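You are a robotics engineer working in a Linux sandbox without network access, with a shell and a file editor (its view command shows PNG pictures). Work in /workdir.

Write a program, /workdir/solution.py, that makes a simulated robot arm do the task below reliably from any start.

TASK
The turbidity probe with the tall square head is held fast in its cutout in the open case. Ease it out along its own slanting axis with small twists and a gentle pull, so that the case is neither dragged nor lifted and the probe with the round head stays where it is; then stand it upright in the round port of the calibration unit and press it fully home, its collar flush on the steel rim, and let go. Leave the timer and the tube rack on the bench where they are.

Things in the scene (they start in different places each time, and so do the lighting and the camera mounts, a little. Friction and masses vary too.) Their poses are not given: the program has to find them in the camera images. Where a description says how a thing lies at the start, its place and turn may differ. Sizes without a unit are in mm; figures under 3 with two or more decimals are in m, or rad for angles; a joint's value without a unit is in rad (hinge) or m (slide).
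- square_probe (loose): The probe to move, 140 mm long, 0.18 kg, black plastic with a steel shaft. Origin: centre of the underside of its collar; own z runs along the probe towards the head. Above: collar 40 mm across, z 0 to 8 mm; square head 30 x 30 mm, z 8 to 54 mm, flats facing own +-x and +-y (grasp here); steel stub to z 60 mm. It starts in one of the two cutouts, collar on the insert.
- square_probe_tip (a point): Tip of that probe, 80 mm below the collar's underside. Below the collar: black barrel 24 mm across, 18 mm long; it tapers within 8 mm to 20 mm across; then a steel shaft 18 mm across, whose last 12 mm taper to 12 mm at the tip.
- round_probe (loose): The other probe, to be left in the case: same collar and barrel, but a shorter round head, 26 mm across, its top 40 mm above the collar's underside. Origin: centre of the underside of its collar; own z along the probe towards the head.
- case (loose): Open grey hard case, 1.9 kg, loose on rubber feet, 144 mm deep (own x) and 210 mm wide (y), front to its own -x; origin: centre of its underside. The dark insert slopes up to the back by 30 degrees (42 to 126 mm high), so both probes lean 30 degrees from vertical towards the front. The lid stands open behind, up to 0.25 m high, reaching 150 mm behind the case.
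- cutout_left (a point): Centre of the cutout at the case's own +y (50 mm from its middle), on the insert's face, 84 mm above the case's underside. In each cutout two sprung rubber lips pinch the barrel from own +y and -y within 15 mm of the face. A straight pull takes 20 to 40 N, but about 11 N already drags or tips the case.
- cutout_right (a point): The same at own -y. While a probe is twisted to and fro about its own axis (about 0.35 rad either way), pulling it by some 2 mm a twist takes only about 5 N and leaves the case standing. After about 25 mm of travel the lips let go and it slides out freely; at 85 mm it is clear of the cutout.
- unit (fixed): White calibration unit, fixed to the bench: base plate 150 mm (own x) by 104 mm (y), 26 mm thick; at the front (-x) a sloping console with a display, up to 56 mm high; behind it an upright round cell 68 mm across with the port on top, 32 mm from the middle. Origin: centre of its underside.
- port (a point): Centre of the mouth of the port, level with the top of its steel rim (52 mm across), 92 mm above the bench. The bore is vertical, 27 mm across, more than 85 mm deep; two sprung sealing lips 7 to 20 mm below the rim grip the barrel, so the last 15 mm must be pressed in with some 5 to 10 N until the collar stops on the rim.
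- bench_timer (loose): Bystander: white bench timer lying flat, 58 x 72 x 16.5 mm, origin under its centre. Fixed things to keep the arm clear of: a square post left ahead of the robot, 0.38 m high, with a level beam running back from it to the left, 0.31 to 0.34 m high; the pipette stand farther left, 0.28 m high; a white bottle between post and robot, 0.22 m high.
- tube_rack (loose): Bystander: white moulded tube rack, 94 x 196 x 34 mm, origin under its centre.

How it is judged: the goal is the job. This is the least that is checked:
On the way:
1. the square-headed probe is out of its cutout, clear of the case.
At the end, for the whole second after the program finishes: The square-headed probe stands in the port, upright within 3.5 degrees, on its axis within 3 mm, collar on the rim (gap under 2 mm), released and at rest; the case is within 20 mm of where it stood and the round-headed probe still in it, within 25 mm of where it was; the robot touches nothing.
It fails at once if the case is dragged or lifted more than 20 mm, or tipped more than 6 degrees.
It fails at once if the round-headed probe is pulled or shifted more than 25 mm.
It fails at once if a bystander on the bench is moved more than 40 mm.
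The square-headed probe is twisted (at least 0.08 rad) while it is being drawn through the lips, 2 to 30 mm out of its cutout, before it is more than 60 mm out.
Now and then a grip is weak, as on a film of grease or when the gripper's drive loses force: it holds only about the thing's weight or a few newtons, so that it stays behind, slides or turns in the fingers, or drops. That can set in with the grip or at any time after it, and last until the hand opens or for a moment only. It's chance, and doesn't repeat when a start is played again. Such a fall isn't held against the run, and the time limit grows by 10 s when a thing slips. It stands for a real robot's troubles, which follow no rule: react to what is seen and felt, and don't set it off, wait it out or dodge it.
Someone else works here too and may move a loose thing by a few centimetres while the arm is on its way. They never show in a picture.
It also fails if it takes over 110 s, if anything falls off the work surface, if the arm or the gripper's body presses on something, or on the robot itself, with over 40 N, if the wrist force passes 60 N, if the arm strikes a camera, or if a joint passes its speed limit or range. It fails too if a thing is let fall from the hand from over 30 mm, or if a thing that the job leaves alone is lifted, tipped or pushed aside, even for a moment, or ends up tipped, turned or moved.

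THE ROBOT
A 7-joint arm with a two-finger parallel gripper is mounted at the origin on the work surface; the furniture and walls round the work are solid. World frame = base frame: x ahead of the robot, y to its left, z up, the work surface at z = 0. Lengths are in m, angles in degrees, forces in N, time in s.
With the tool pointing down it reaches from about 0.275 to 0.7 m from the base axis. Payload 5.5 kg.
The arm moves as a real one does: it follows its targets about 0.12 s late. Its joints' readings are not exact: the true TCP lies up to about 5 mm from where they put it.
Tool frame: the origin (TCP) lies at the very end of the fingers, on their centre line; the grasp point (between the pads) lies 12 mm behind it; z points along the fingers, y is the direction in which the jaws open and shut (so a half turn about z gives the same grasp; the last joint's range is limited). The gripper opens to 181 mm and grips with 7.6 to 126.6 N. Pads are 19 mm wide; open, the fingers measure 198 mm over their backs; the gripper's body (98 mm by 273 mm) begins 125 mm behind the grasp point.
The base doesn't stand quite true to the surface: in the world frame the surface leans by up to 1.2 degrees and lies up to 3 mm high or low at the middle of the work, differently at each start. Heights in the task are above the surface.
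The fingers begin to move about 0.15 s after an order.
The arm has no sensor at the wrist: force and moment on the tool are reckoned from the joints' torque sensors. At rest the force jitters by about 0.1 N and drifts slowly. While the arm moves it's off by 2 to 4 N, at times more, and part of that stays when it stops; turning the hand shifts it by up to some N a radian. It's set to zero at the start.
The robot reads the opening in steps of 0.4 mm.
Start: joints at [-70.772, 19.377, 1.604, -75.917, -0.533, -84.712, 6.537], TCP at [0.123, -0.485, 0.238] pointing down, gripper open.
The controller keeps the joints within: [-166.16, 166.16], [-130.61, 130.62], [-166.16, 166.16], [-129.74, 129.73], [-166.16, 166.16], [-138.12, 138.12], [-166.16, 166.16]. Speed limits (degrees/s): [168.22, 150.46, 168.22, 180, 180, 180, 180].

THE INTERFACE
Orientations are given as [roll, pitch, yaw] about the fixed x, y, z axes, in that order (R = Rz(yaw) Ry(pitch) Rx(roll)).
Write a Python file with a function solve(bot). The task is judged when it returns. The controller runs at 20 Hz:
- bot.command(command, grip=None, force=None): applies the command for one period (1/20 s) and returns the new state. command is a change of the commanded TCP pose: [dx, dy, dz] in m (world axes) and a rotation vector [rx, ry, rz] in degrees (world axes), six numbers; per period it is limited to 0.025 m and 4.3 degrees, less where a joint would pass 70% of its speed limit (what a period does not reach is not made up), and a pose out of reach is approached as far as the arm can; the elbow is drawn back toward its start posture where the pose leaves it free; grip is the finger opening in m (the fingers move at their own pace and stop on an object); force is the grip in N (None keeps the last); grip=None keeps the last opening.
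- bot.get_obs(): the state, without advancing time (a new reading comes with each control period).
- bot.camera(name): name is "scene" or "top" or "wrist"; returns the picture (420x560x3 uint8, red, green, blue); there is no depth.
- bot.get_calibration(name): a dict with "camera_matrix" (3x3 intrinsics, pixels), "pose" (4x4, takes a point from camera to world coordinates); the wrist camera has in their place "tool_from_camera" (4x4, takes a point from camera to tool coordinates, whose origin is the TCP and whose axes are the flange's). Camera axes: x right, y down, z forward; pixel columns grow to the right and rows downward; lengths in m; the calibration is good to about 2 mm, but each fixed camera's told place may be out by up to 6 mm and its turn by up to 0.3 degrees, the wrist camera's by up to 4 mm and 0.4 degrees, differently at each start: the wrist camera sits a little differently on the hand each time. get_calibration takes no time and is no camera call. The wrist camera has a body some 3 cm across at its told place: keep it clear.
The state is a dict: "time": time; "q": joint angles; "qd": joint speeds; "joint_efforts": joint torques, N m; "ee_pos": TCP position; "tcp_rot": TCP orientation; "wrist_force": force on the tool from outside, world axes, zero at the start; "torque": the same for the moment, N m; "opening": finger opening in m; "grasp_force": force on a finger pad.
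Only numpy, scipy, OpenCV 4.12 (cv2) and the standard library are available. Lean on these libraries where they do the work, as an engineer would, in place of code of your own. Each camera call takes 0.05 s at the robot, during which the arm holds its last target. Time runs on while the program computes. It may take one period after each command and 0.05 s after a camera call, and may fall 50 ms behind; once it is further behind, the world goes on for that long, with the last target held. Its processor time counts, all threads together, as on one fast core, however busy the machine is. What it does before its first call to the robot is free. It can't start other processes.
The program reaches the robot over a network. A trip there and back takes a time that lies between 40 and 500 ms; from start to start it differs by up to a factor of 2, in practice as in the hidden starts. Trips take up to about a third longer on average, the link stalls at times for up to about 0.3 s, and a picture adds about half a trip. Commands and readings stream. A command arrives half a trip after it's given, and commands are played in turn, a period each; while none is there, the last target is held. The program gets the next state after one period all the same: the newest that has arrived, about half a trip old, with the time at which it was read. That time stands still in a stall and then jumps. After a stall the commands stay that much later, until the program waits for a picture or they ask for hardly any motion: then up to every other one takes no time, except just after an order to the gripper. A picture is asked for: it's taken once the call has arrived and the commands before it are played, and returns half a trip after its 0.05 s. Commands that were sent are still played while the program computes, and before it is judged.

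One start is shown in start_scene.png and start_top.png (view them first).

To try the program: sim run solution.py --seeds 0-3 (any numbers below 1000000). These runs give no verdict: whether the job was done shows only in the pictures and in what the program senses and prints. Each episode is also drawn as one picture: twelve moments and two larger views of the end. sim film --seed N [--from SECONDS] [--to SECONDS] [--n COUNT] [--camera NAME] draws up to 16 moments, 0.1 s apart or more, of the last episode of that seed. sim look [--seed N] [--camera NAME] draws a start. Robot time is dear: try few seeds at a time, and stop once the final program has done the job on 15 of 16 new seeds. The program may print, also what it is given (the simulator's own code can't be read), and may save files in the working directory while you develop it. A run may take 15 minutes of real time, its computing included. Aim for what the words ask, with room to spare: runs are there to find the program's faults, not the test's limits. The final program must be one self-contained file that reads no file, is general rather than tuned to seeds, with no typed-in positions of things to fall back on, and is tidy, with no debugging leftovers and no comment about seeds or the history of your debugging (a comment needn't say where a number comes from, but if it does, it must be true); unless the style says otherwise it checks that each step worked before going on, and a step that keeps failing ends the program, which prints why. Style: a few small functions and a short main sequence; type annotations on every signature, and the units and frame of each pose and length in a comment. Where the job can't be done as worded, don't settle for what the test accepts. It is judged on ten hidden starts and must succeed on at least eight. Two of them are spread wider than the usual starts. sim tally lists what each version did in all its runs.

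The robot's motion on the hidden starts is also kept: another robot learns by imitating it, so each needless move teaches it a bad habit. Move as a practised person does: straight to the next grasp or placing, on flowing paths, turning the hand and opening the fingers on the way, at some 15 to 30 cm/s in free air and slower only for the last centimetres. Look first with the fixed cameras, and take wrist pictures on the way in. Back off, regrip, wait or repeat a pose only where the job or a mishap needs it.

View /workdir/start_scene.png

View /workdir/start_top.png

```bash
cd /workdir; ls -la; sim --help; sim run --help; sim film --help; sim look --help; nproc; python3 -V
```

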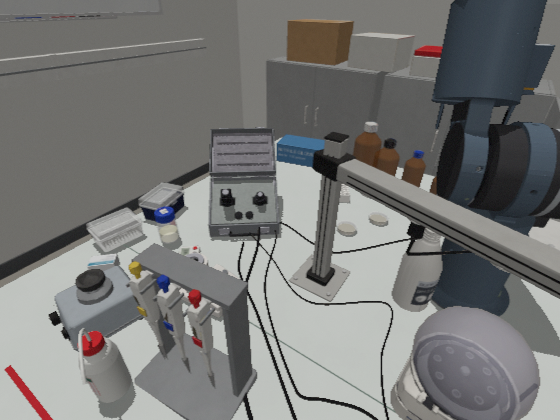

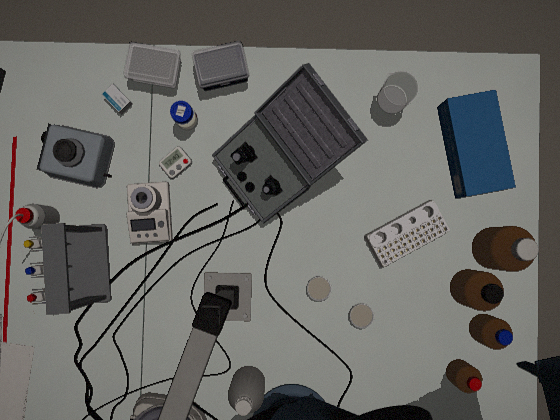

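```text
total 716
drwxr-xr-x  3 agent agent   4096 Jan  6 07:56 .
drwxr-xr-x 23 root  root    4096 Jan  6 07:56 ..
drwxr-xr-x  2 agent agent   4096 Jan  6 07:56 pics
-rw-r--r--  1 agent agent 320209 Jan  1  1970 start_scene.png
-rw-r--r--  1 agent agent 396931 Jan  1  1970 start_top.png
usage: sim [-h] {run,look,film,tally} ...

positional arguments:
  {run,look,film,tally}

options:
  -h, --help            show this help message and exit
usage: sim run [-h] [--seeds SEEDS] [--film] program

positional arguments:
  program

options:
  -h, --help     show this help message and exit
  --seeds SEEDS
  --film
usage: sim film [-h] [--seed SEED] [--from START] [--to STOP] [--n N]
                [--camera CAMERA]

options:
  -h, --help       show this help message and exit
  --seed SEED
  --from START
  --to STOP
  --n N
  --camera CAMERA
usage: sim look [-h] [--seed SEED] [--camera CAMERA]

options:
  -h, --help       show this help message and exit
  --seed SEED
  --camera CAMERA
4
Python 3.13.15
```

```bash
cd /workdir; mkdir -p d; cat > grab.py <<'E'
import numpy as np, cv2, pickle, glob
def solve(bot):
    n=len(glob.glob('d/s*.pkl'))
    D={'obs':bot.get_obs()}
    for c in ['scene','top','wrist']:
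        D[c]=bot.camera(c); D[c+'_cal']=bot.get_calibration(c)
        D[c+'_t']=bot.get_obs()['time']
    np.set_printoptions(precision=4,suppress=True)
    import hashlib
    h=hashlib.md5(D['top'].tobytes()).hexdigest()[:6]
    print(h,{k:v for k,v in D.items() if k not in ['scene','top','wrist']})
    pickle.dump(D,open(f'd/s{h}.pkl','wb'))
E
time sim run grab.py --seeds 0-1; ls d pics; sim tally
```

```text
seed 0: ran (2.25 s)
  peaks (forces smoothed over 0.04 s; joint_speed as a share of its limit): {'wrist_N': 0.03, 'joint_speed': 0.0}
  printed:
    366388 {'obs': {'time': 0.0, 'q': array([-70.7723,  19.4037,   1.6106, -75.9476,  -0.5273, -84.7141,
             6.539 ]), 'qd': array([-0.0927, -0.0427, -0.0787,  0.0066,  0.0421,  0.1316,  0.0185]), 'joint_efforts': array([ -0.3511, -70.2187,  -3.3405,  25.7843,  -2.4155,   0.0301,
             0.0129]), 'ee_pos': array([ 0.1231, -0.4843,  0.2381]), 'tcp_rot': array([-179.9967,    0.0587,  -75.7431]), 'wrist_force': array([0., 0., 0.]), 'torque': array([-0.0028, -0.0018, -0.0042]), 'grasp_force': 0.0, 'opening': 0.180695}, 'scene_cal': {'camera_matrix': array([[312.8862,   0.    , 278.92  ],
           [  0.    , 312.8862, 207.4361],
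           [  0.    ,   0.    ,   1.    ]]), 'pose': array([[-0.8418, -0.2759,  0.4639,  0.0776],
           [-0.5391,  0.4732, -0.6967,  0.6861],
           [-0.0273, -0.8366, -0.5471,  0.583 ],
           [ 0.    ,  0.    ,  0.    ,  1.    ]])}, 'scene_t': 0.2167, 'top_cal': {'camera_matrix': array([[557.711 ,   0.    , 273.4385],
           [  0.    , 557.711 , 216.31  ],
           [  0.    ,   0.    ,   1.    ]]), 'pose': array([[ 0.0027, -0.9988,  0.0495,  0.4705],
           [-0.9999, -0.0022,  0.0098,  0.066 ],
           [-0.0096, -0.0495, -0.9987,  1.3985],
           [ 0.    ,  0.    ,  0.    ,  1.    ]])}, 'top_t': 0.5667, 'wrist_cal': {'camera_matrix': array([[417.8904,   0.    , 278.4874],
           [  0.    , 417.8904, 201.1405],
           [  0.    ,   0.    ,   1.    ]]), 'tool_from_camera': array([[-0.    , -0.9798, -0.2001,  0.0717],
           [ 1.    , -0.0002,  0.0009, -0.0004],
           [-0.0009, -0.2001,  0.9798, -0.2434],
           [ 0.    ,  0.    ,  0.    ,  1.    ]])}, 'wrist_t': 0.85}
seed 1: ran (2.29 s)
  peaks (forces smoothed over 0.04 s; joint_speed as a share of its limit): {'wrist_N': 0.05, 'joint_speed': 0.0}
  printed:
    671106 {'obs': {'time': 0.0, 'q': array([-70.7721,  19.4048,   1.6085, -75.9485,  -0.5273, -84.7113,
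             6.537 ]), 'qd': array([-0.0766, -0.0066,  0.0952,  0.0697,  0.0577,  0.0734,  0.0351]), 'joint_efforts': array([  0.8227, -70.7918,  -2.8698,  25.7502,  -1.6435,   0.0039,
             0.0129]), 'ee_pos': array([ 0.1231, -0.4843,  0.238 ]), 'tcp_rot': array([-179.9973,    0.058 ,  -75.7428]), 'wrist_force': array([0., 0., 0.]), 'torque': array([ 0.0042, -0.0096,  0.0028]), 'grasp_force': 0.0, 'opening': 0.180695}, 'scene_cal': {'camera_matrix': array([[312.8862,   0.    , 278.92  ],
           [  0.    , 312.8862, 207.4361],
           [  0.    ,   0.    ,   1.    ]]), 'pose': array([[-0.814 , -0.3264,  0.4805,  0.1031],
           [-0.5808,  0.4434, -0.6827,  0.7115],
           [ 0.0098, -0.8348, -0.5505,  0.5821],
           [ 0.    ,  0.    ,  0.    ,  1.    ]])}, 'scene_t': 0.225, 'top_cal': {'camera_matrix': array([[557.711 ,   0.    , 273.4385],
           [  0.    , 557.711 , 216.31  ],
           [  0.    ,   0.    ,   1.    ]]), 'pose': array([[-0.0192, -0.9998,  0.0087,  0.4928],
           [-0.9998,  0.0191, -0.0077,  0.0724],
           [ 0.0075, -0.0089, -0.9999,  1.3918],
           [ 0.    ,  0.    ,  0.    ,  1.    ]])}, 'top_t': 0.5833, 'wrist_cal': {'camera_matrix': array([[417.8904,   0.    , 278.4874],
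           [  0.    , 417.8904, 201.1405],
           [  0.    ,   0.    ,   1.    ]]), 'tool_from_camera': array([[-0.    , -0.9798, -0.2001,  0.0717],
           [ 1.    , -0.0002,  0.0009, -0.0004],
           [-0.0009, -0.2001,  0.9798, -0.2434],
           [ 0.    ,  0.    ,  0.    ,  1.    ]])}, 'wrist_t': 0.9}
2 run
d:
s366388.pkl
s671106.pkl

pics:
version 1, grab.py: 2 runs, on seeds 0-1; peak wrist force 0 N, highest fall 0 mm, largest shift of a thing to be left alone 0 mm
The program as it stands hasn't run.

real	0m5.859s
user	0m0.018s
sys	0m0.009s
```

```bash
cd /workdir; rm d/*; sed -i 's/print(h,.*/print(h, D["top_t"],D["wrist_t"]-D["top_t"])/' grab.py; sim run grab.py --seeds 0-11 > g.log; grep -A0 -E '^    [0-9a-f]{6} ' g.log | grep -v '^--' | tee idx.txt
python3 - <<'E'
import pickle,cv2,numpy as np,os
hs=[l.split()[0] for l in open('idx.txt')]
for i,h in enumerate(hs): os.rename(f'd/s{h}.pkl',f'd/{i}.pkl')
Ds=[pickle.load(open(f'd/{i}.pkl','rb')) for i in range(12)]
for c in ['top','scene']:
    im=np.vstack([np.hstack([Ds[r*3+k][c] for k in range(3)]) for r in range(4)])
    cv2.imwrite(f'm_{c}.png',im[...,::-1])
cv2.imwrite('w.png',Ds[0]['wrist'][...,::-1])
E
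```

View /workdir/m_top.png

View /workdir/m_scene.png

View /workdir/w.png

```text
    366388 0.5667 0.2833
    671106 0.5833 0.3167
    253887 0.475 0.3167
    fc4da5 0.4917 0.2583
    d10365 0.5667 0.33330000000000004
    d87ae2 0.4333 0.25
    9753f6 0.4417 0.26660000000000006
    922d5a 0.5333 0.3167
    bb41f0 0.45 0.2917
    082e75 0.575 0.375
    2e626b 0.5917 0.3166
    682d27 0.4833 0.2917
```

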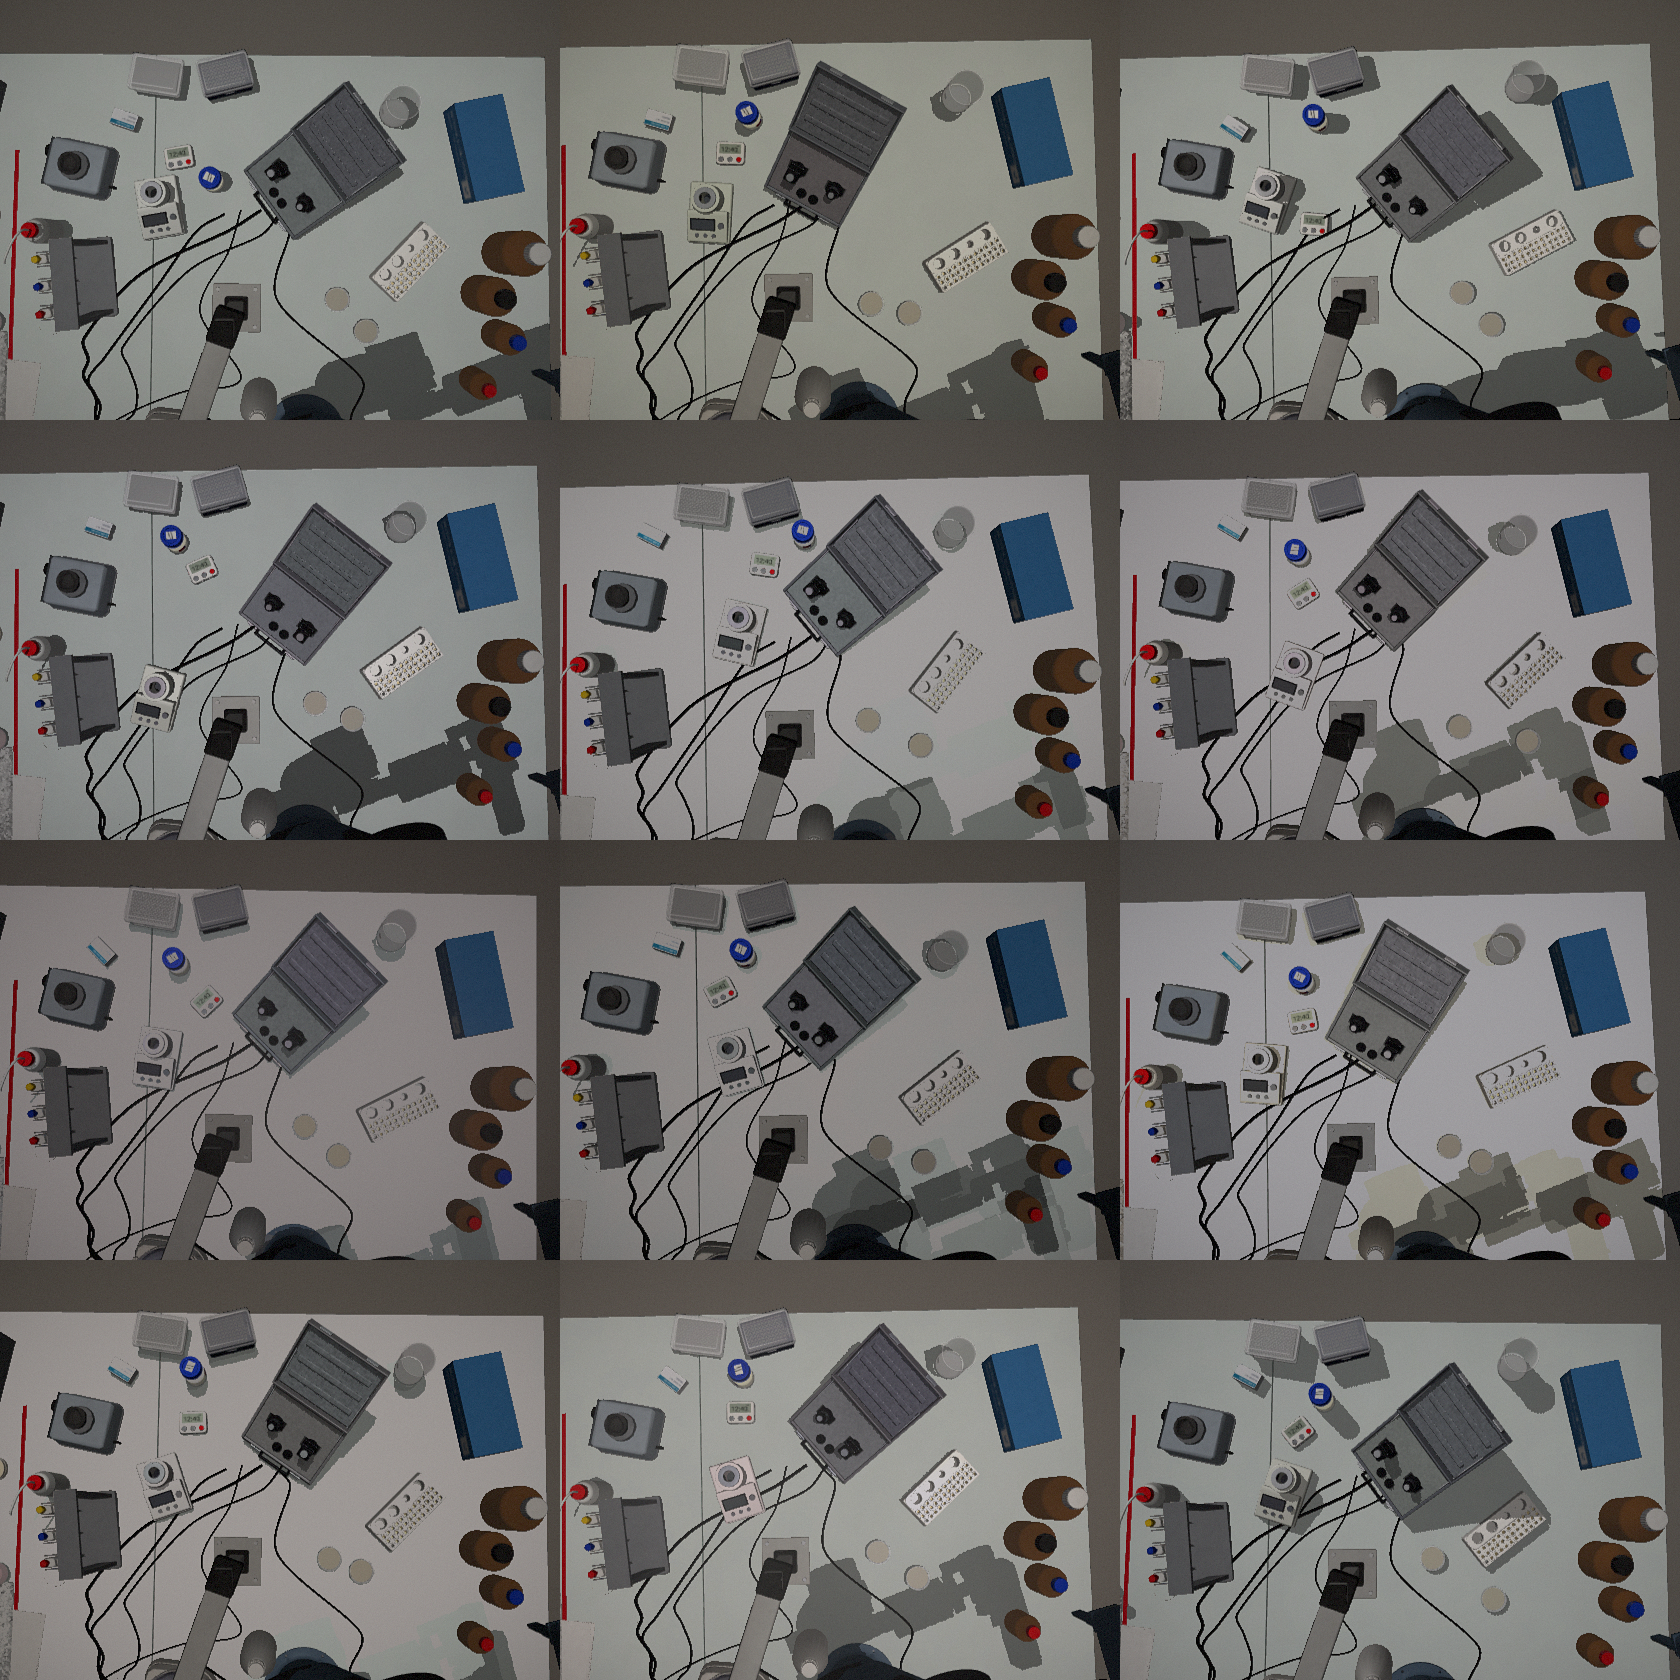

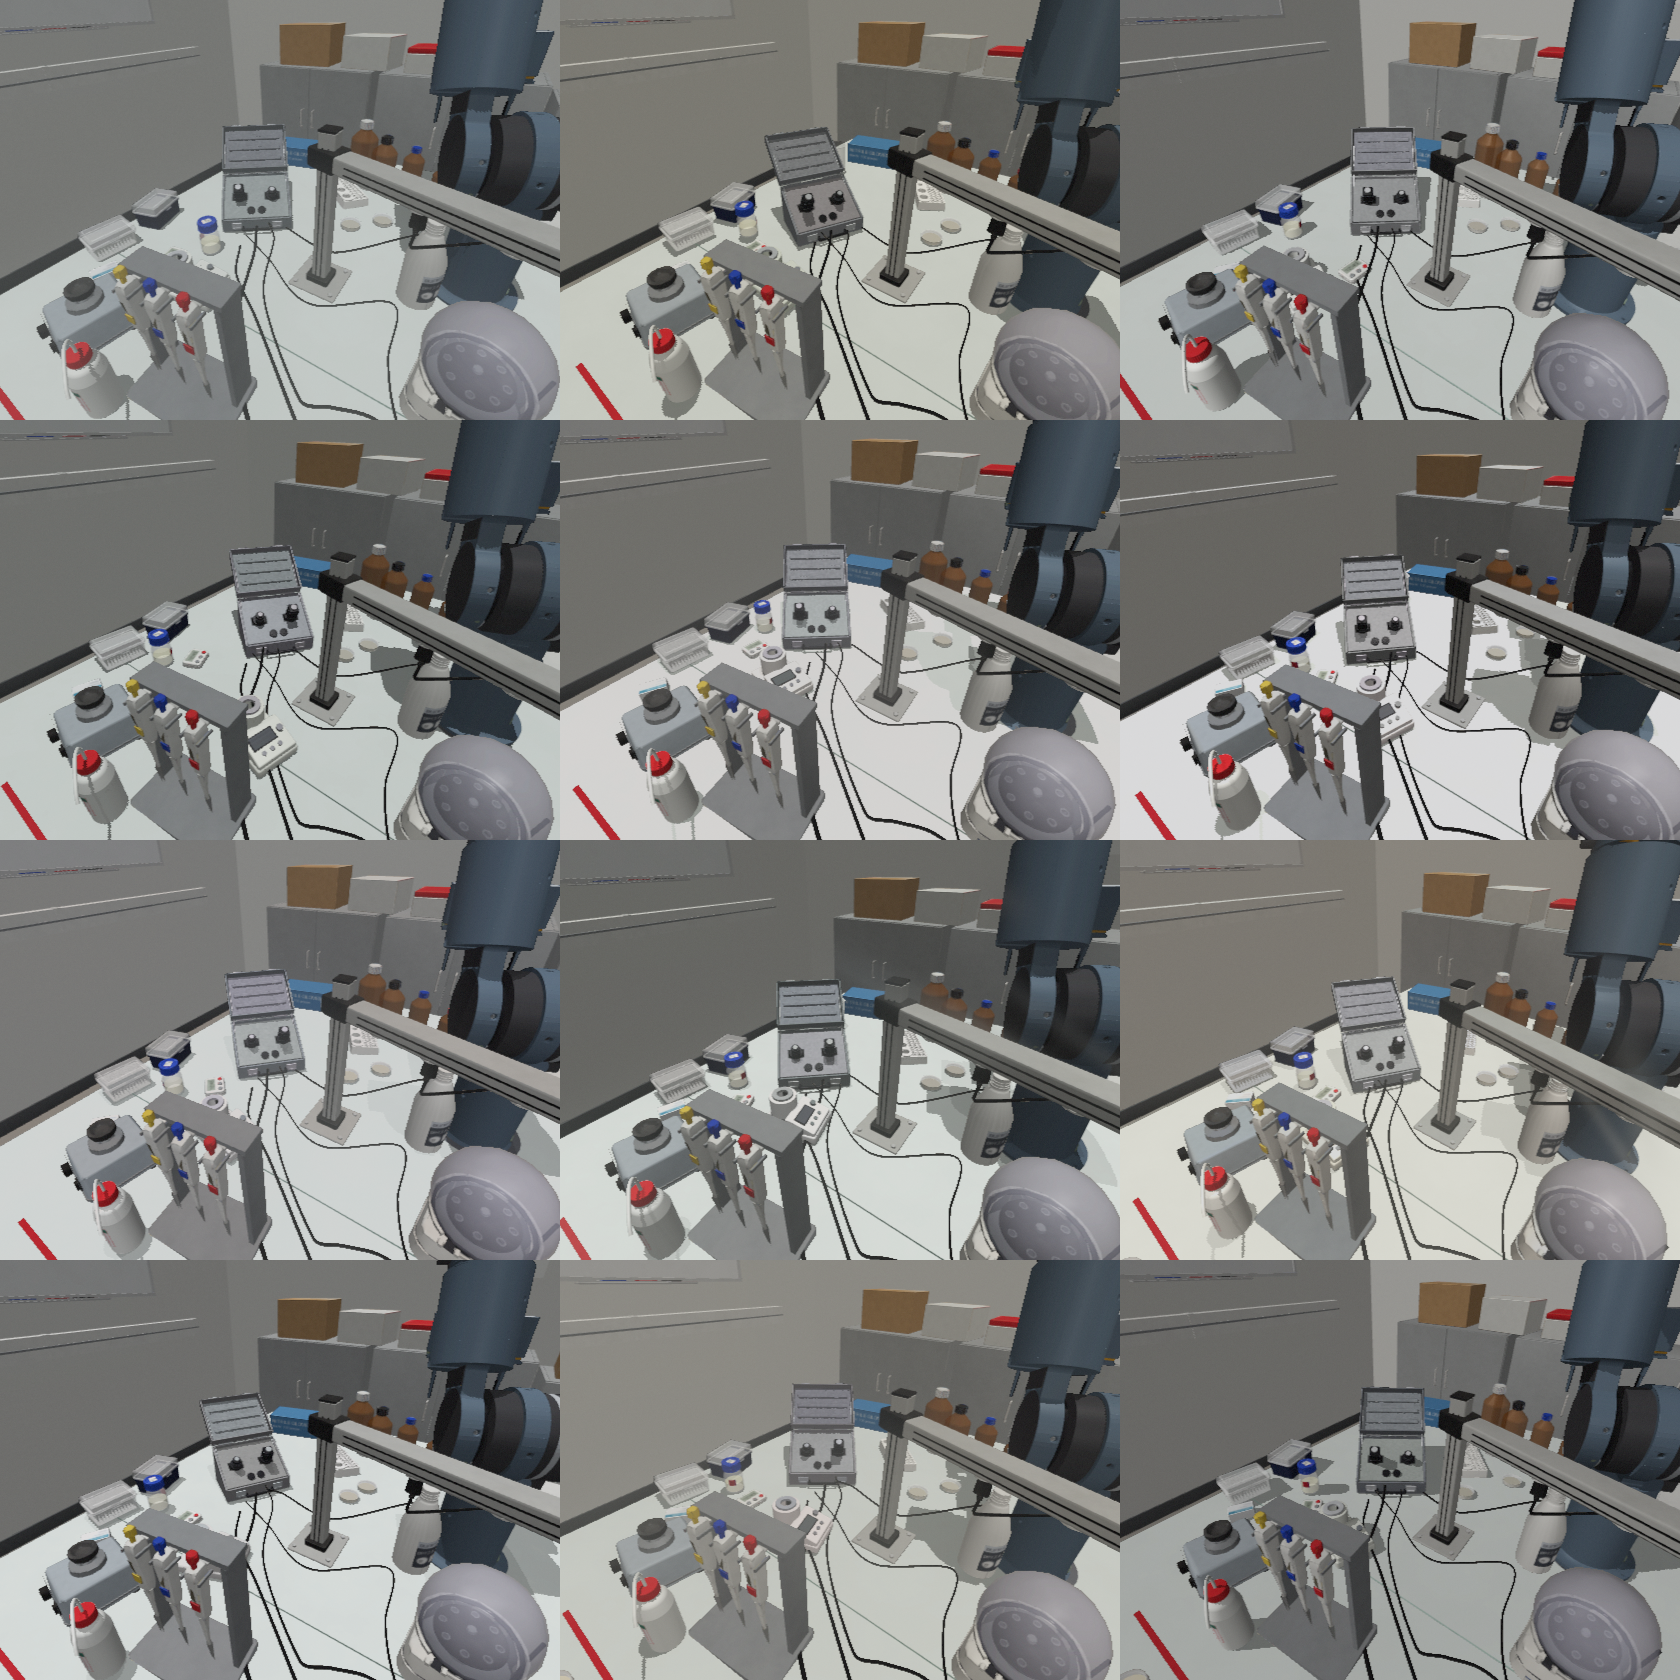

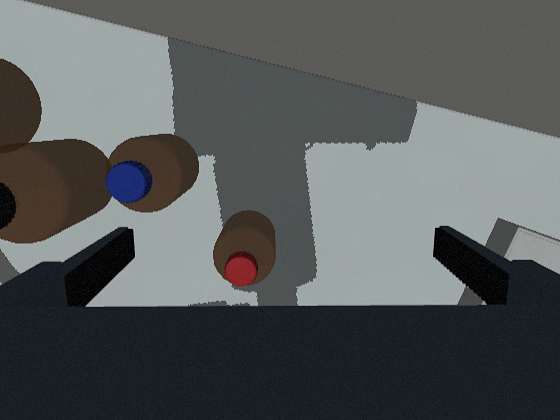

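```bash
cd /workdir; cat > u.py <<'E'
import pickle,cv2,numpy as np
np.set_printoptions(precision=4,suppress=True,linewidth=160)
def load(i): return pickle.load(open(f'd/{i}.pkl','rb'))
def bp(cal,uv,z):
    K,T=cal['camera_matrix'],cal['pose']
    d=T[:3,:3]@np.linalg.solve(K,[uv[0],uv[1],1.]); return T[:3,3]+d*(z-T[2,3])/d[2]
def ortho(im,cal,z,x0,x1,y0,y1,res):
    xs=np.arange(x1,x0,-res); ys=np.arange(y1,y0,-res)
    X,Y=np.meshgrid(xs,ys,indexing='ij'); P=np.stack([X,Y,0*X+z],-1)
    T=cal['pose']; c=(P-T[:3,3])@T[:3,:3]@cal['camera_matrix'].T
    return cv2.remap(im,(c[...,0]/c[...,2]).astype('f4'),(c[...,1]/c[...,2]).astype('f4'),cv2.INTER_CUBIC)
E
python3 - <<'E'
from u import *
ims=[]
for i in [0,3,5,10]:
    D=load(i); o=ortho(D['top'],D['top_cal'],0.09,0.15,0.8,-0.2,0.6,0.001)[:650,:800].copy()
    for x in np.arange(.2,.8,.1): cv2.putText(o,'%.1f'%x,(0,int((.8-x)*1000)),0,.4,(255,0,0))
    for y in np.arange(-.1,.6,.1): cv2.putText(o,'|%.1f'%y,(int((.6-y)*1000),12),0,.4,(255,0,0))
    ims.append(o)
cv2.imwrite('a.png',np.vstack([np.hstack(ims[:2]),np.hstack(ims[2:])])[...,::-1])
ims=[cv2.resize(load(i)['scene'][110:260,190:320],None,fx=4,fy=4,interpolation=cv2.INTER_CUBIC) for i in [0,1,3,5,9,10]]
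cv2.imwrite('b.png',np.vstack([np.hstack(ims[:3]),np.hstack(ims[3:])])[...,::-1])
for i in range(12):
    D=load(i); print(D['scene_cal']['pose'][:3,3],D['top_cal']['pose'][:3,3],D['wrist_cal']['tool_from_camera'][:3,3])
E
```

View /workdir/a.png

View /workdir/b.png

```text
[0.0776 0.6861 0.583 ] [0.4705 0.066  1.3985] [ 0.0717 -0.0004 -0.2434]
[0.1031 0.7115 0.5821] [0.4928 0.0724 1.3918] [ 0.0717 -0.0004 -0.2434]
[0.0707 0.6841 0.5883] [0.4511 0.0437 1.4191] [ 0.0717 -0.0004 -0.2434]
[0.0707 0.7006 0.5785] [0.4433 0.0548 1.4113] [ 0.0717 -0.0004 -0.2434]
[0.0958 0.7168 0.6033] [0.4883 0.074  1.3913] [ 0.0717 -0.0004 -0.2434]
[0.0845 0.7102 0.585 ] [0.4469 0.0449 1.4169] [ 0.0717 -0.0004 -0.2434]
[0.1037 0.7183 0.6093] [0.4744 0.0456 1.422 ] [ 0.0717 -0.0004 -0.2434]
[0.0581 0.6899 0.5775] [0.4581 0.0573 1.3889] [ 0.0717 -0.0004 -0.2434]
[0.0666 0.713  0.5953] [0.4551 0.0781 1.41  ] [ 0.0717 -0.0004 -0.2434]
[0.0816 0.7288 0.5743] [0.463  0.0746 1.4153] [ 0.0717 -0.0004 -0.2434]
[0.0721 0.7093 0.5848] [0.4784 0.0548 1.4239] [ 0.0717 -0.0004 -0.2434]
[0.0601 0.7201 0.5835] [0.4365 0.0769 1.3858] [ 0.0717 -0.0004 -0.2434]
```

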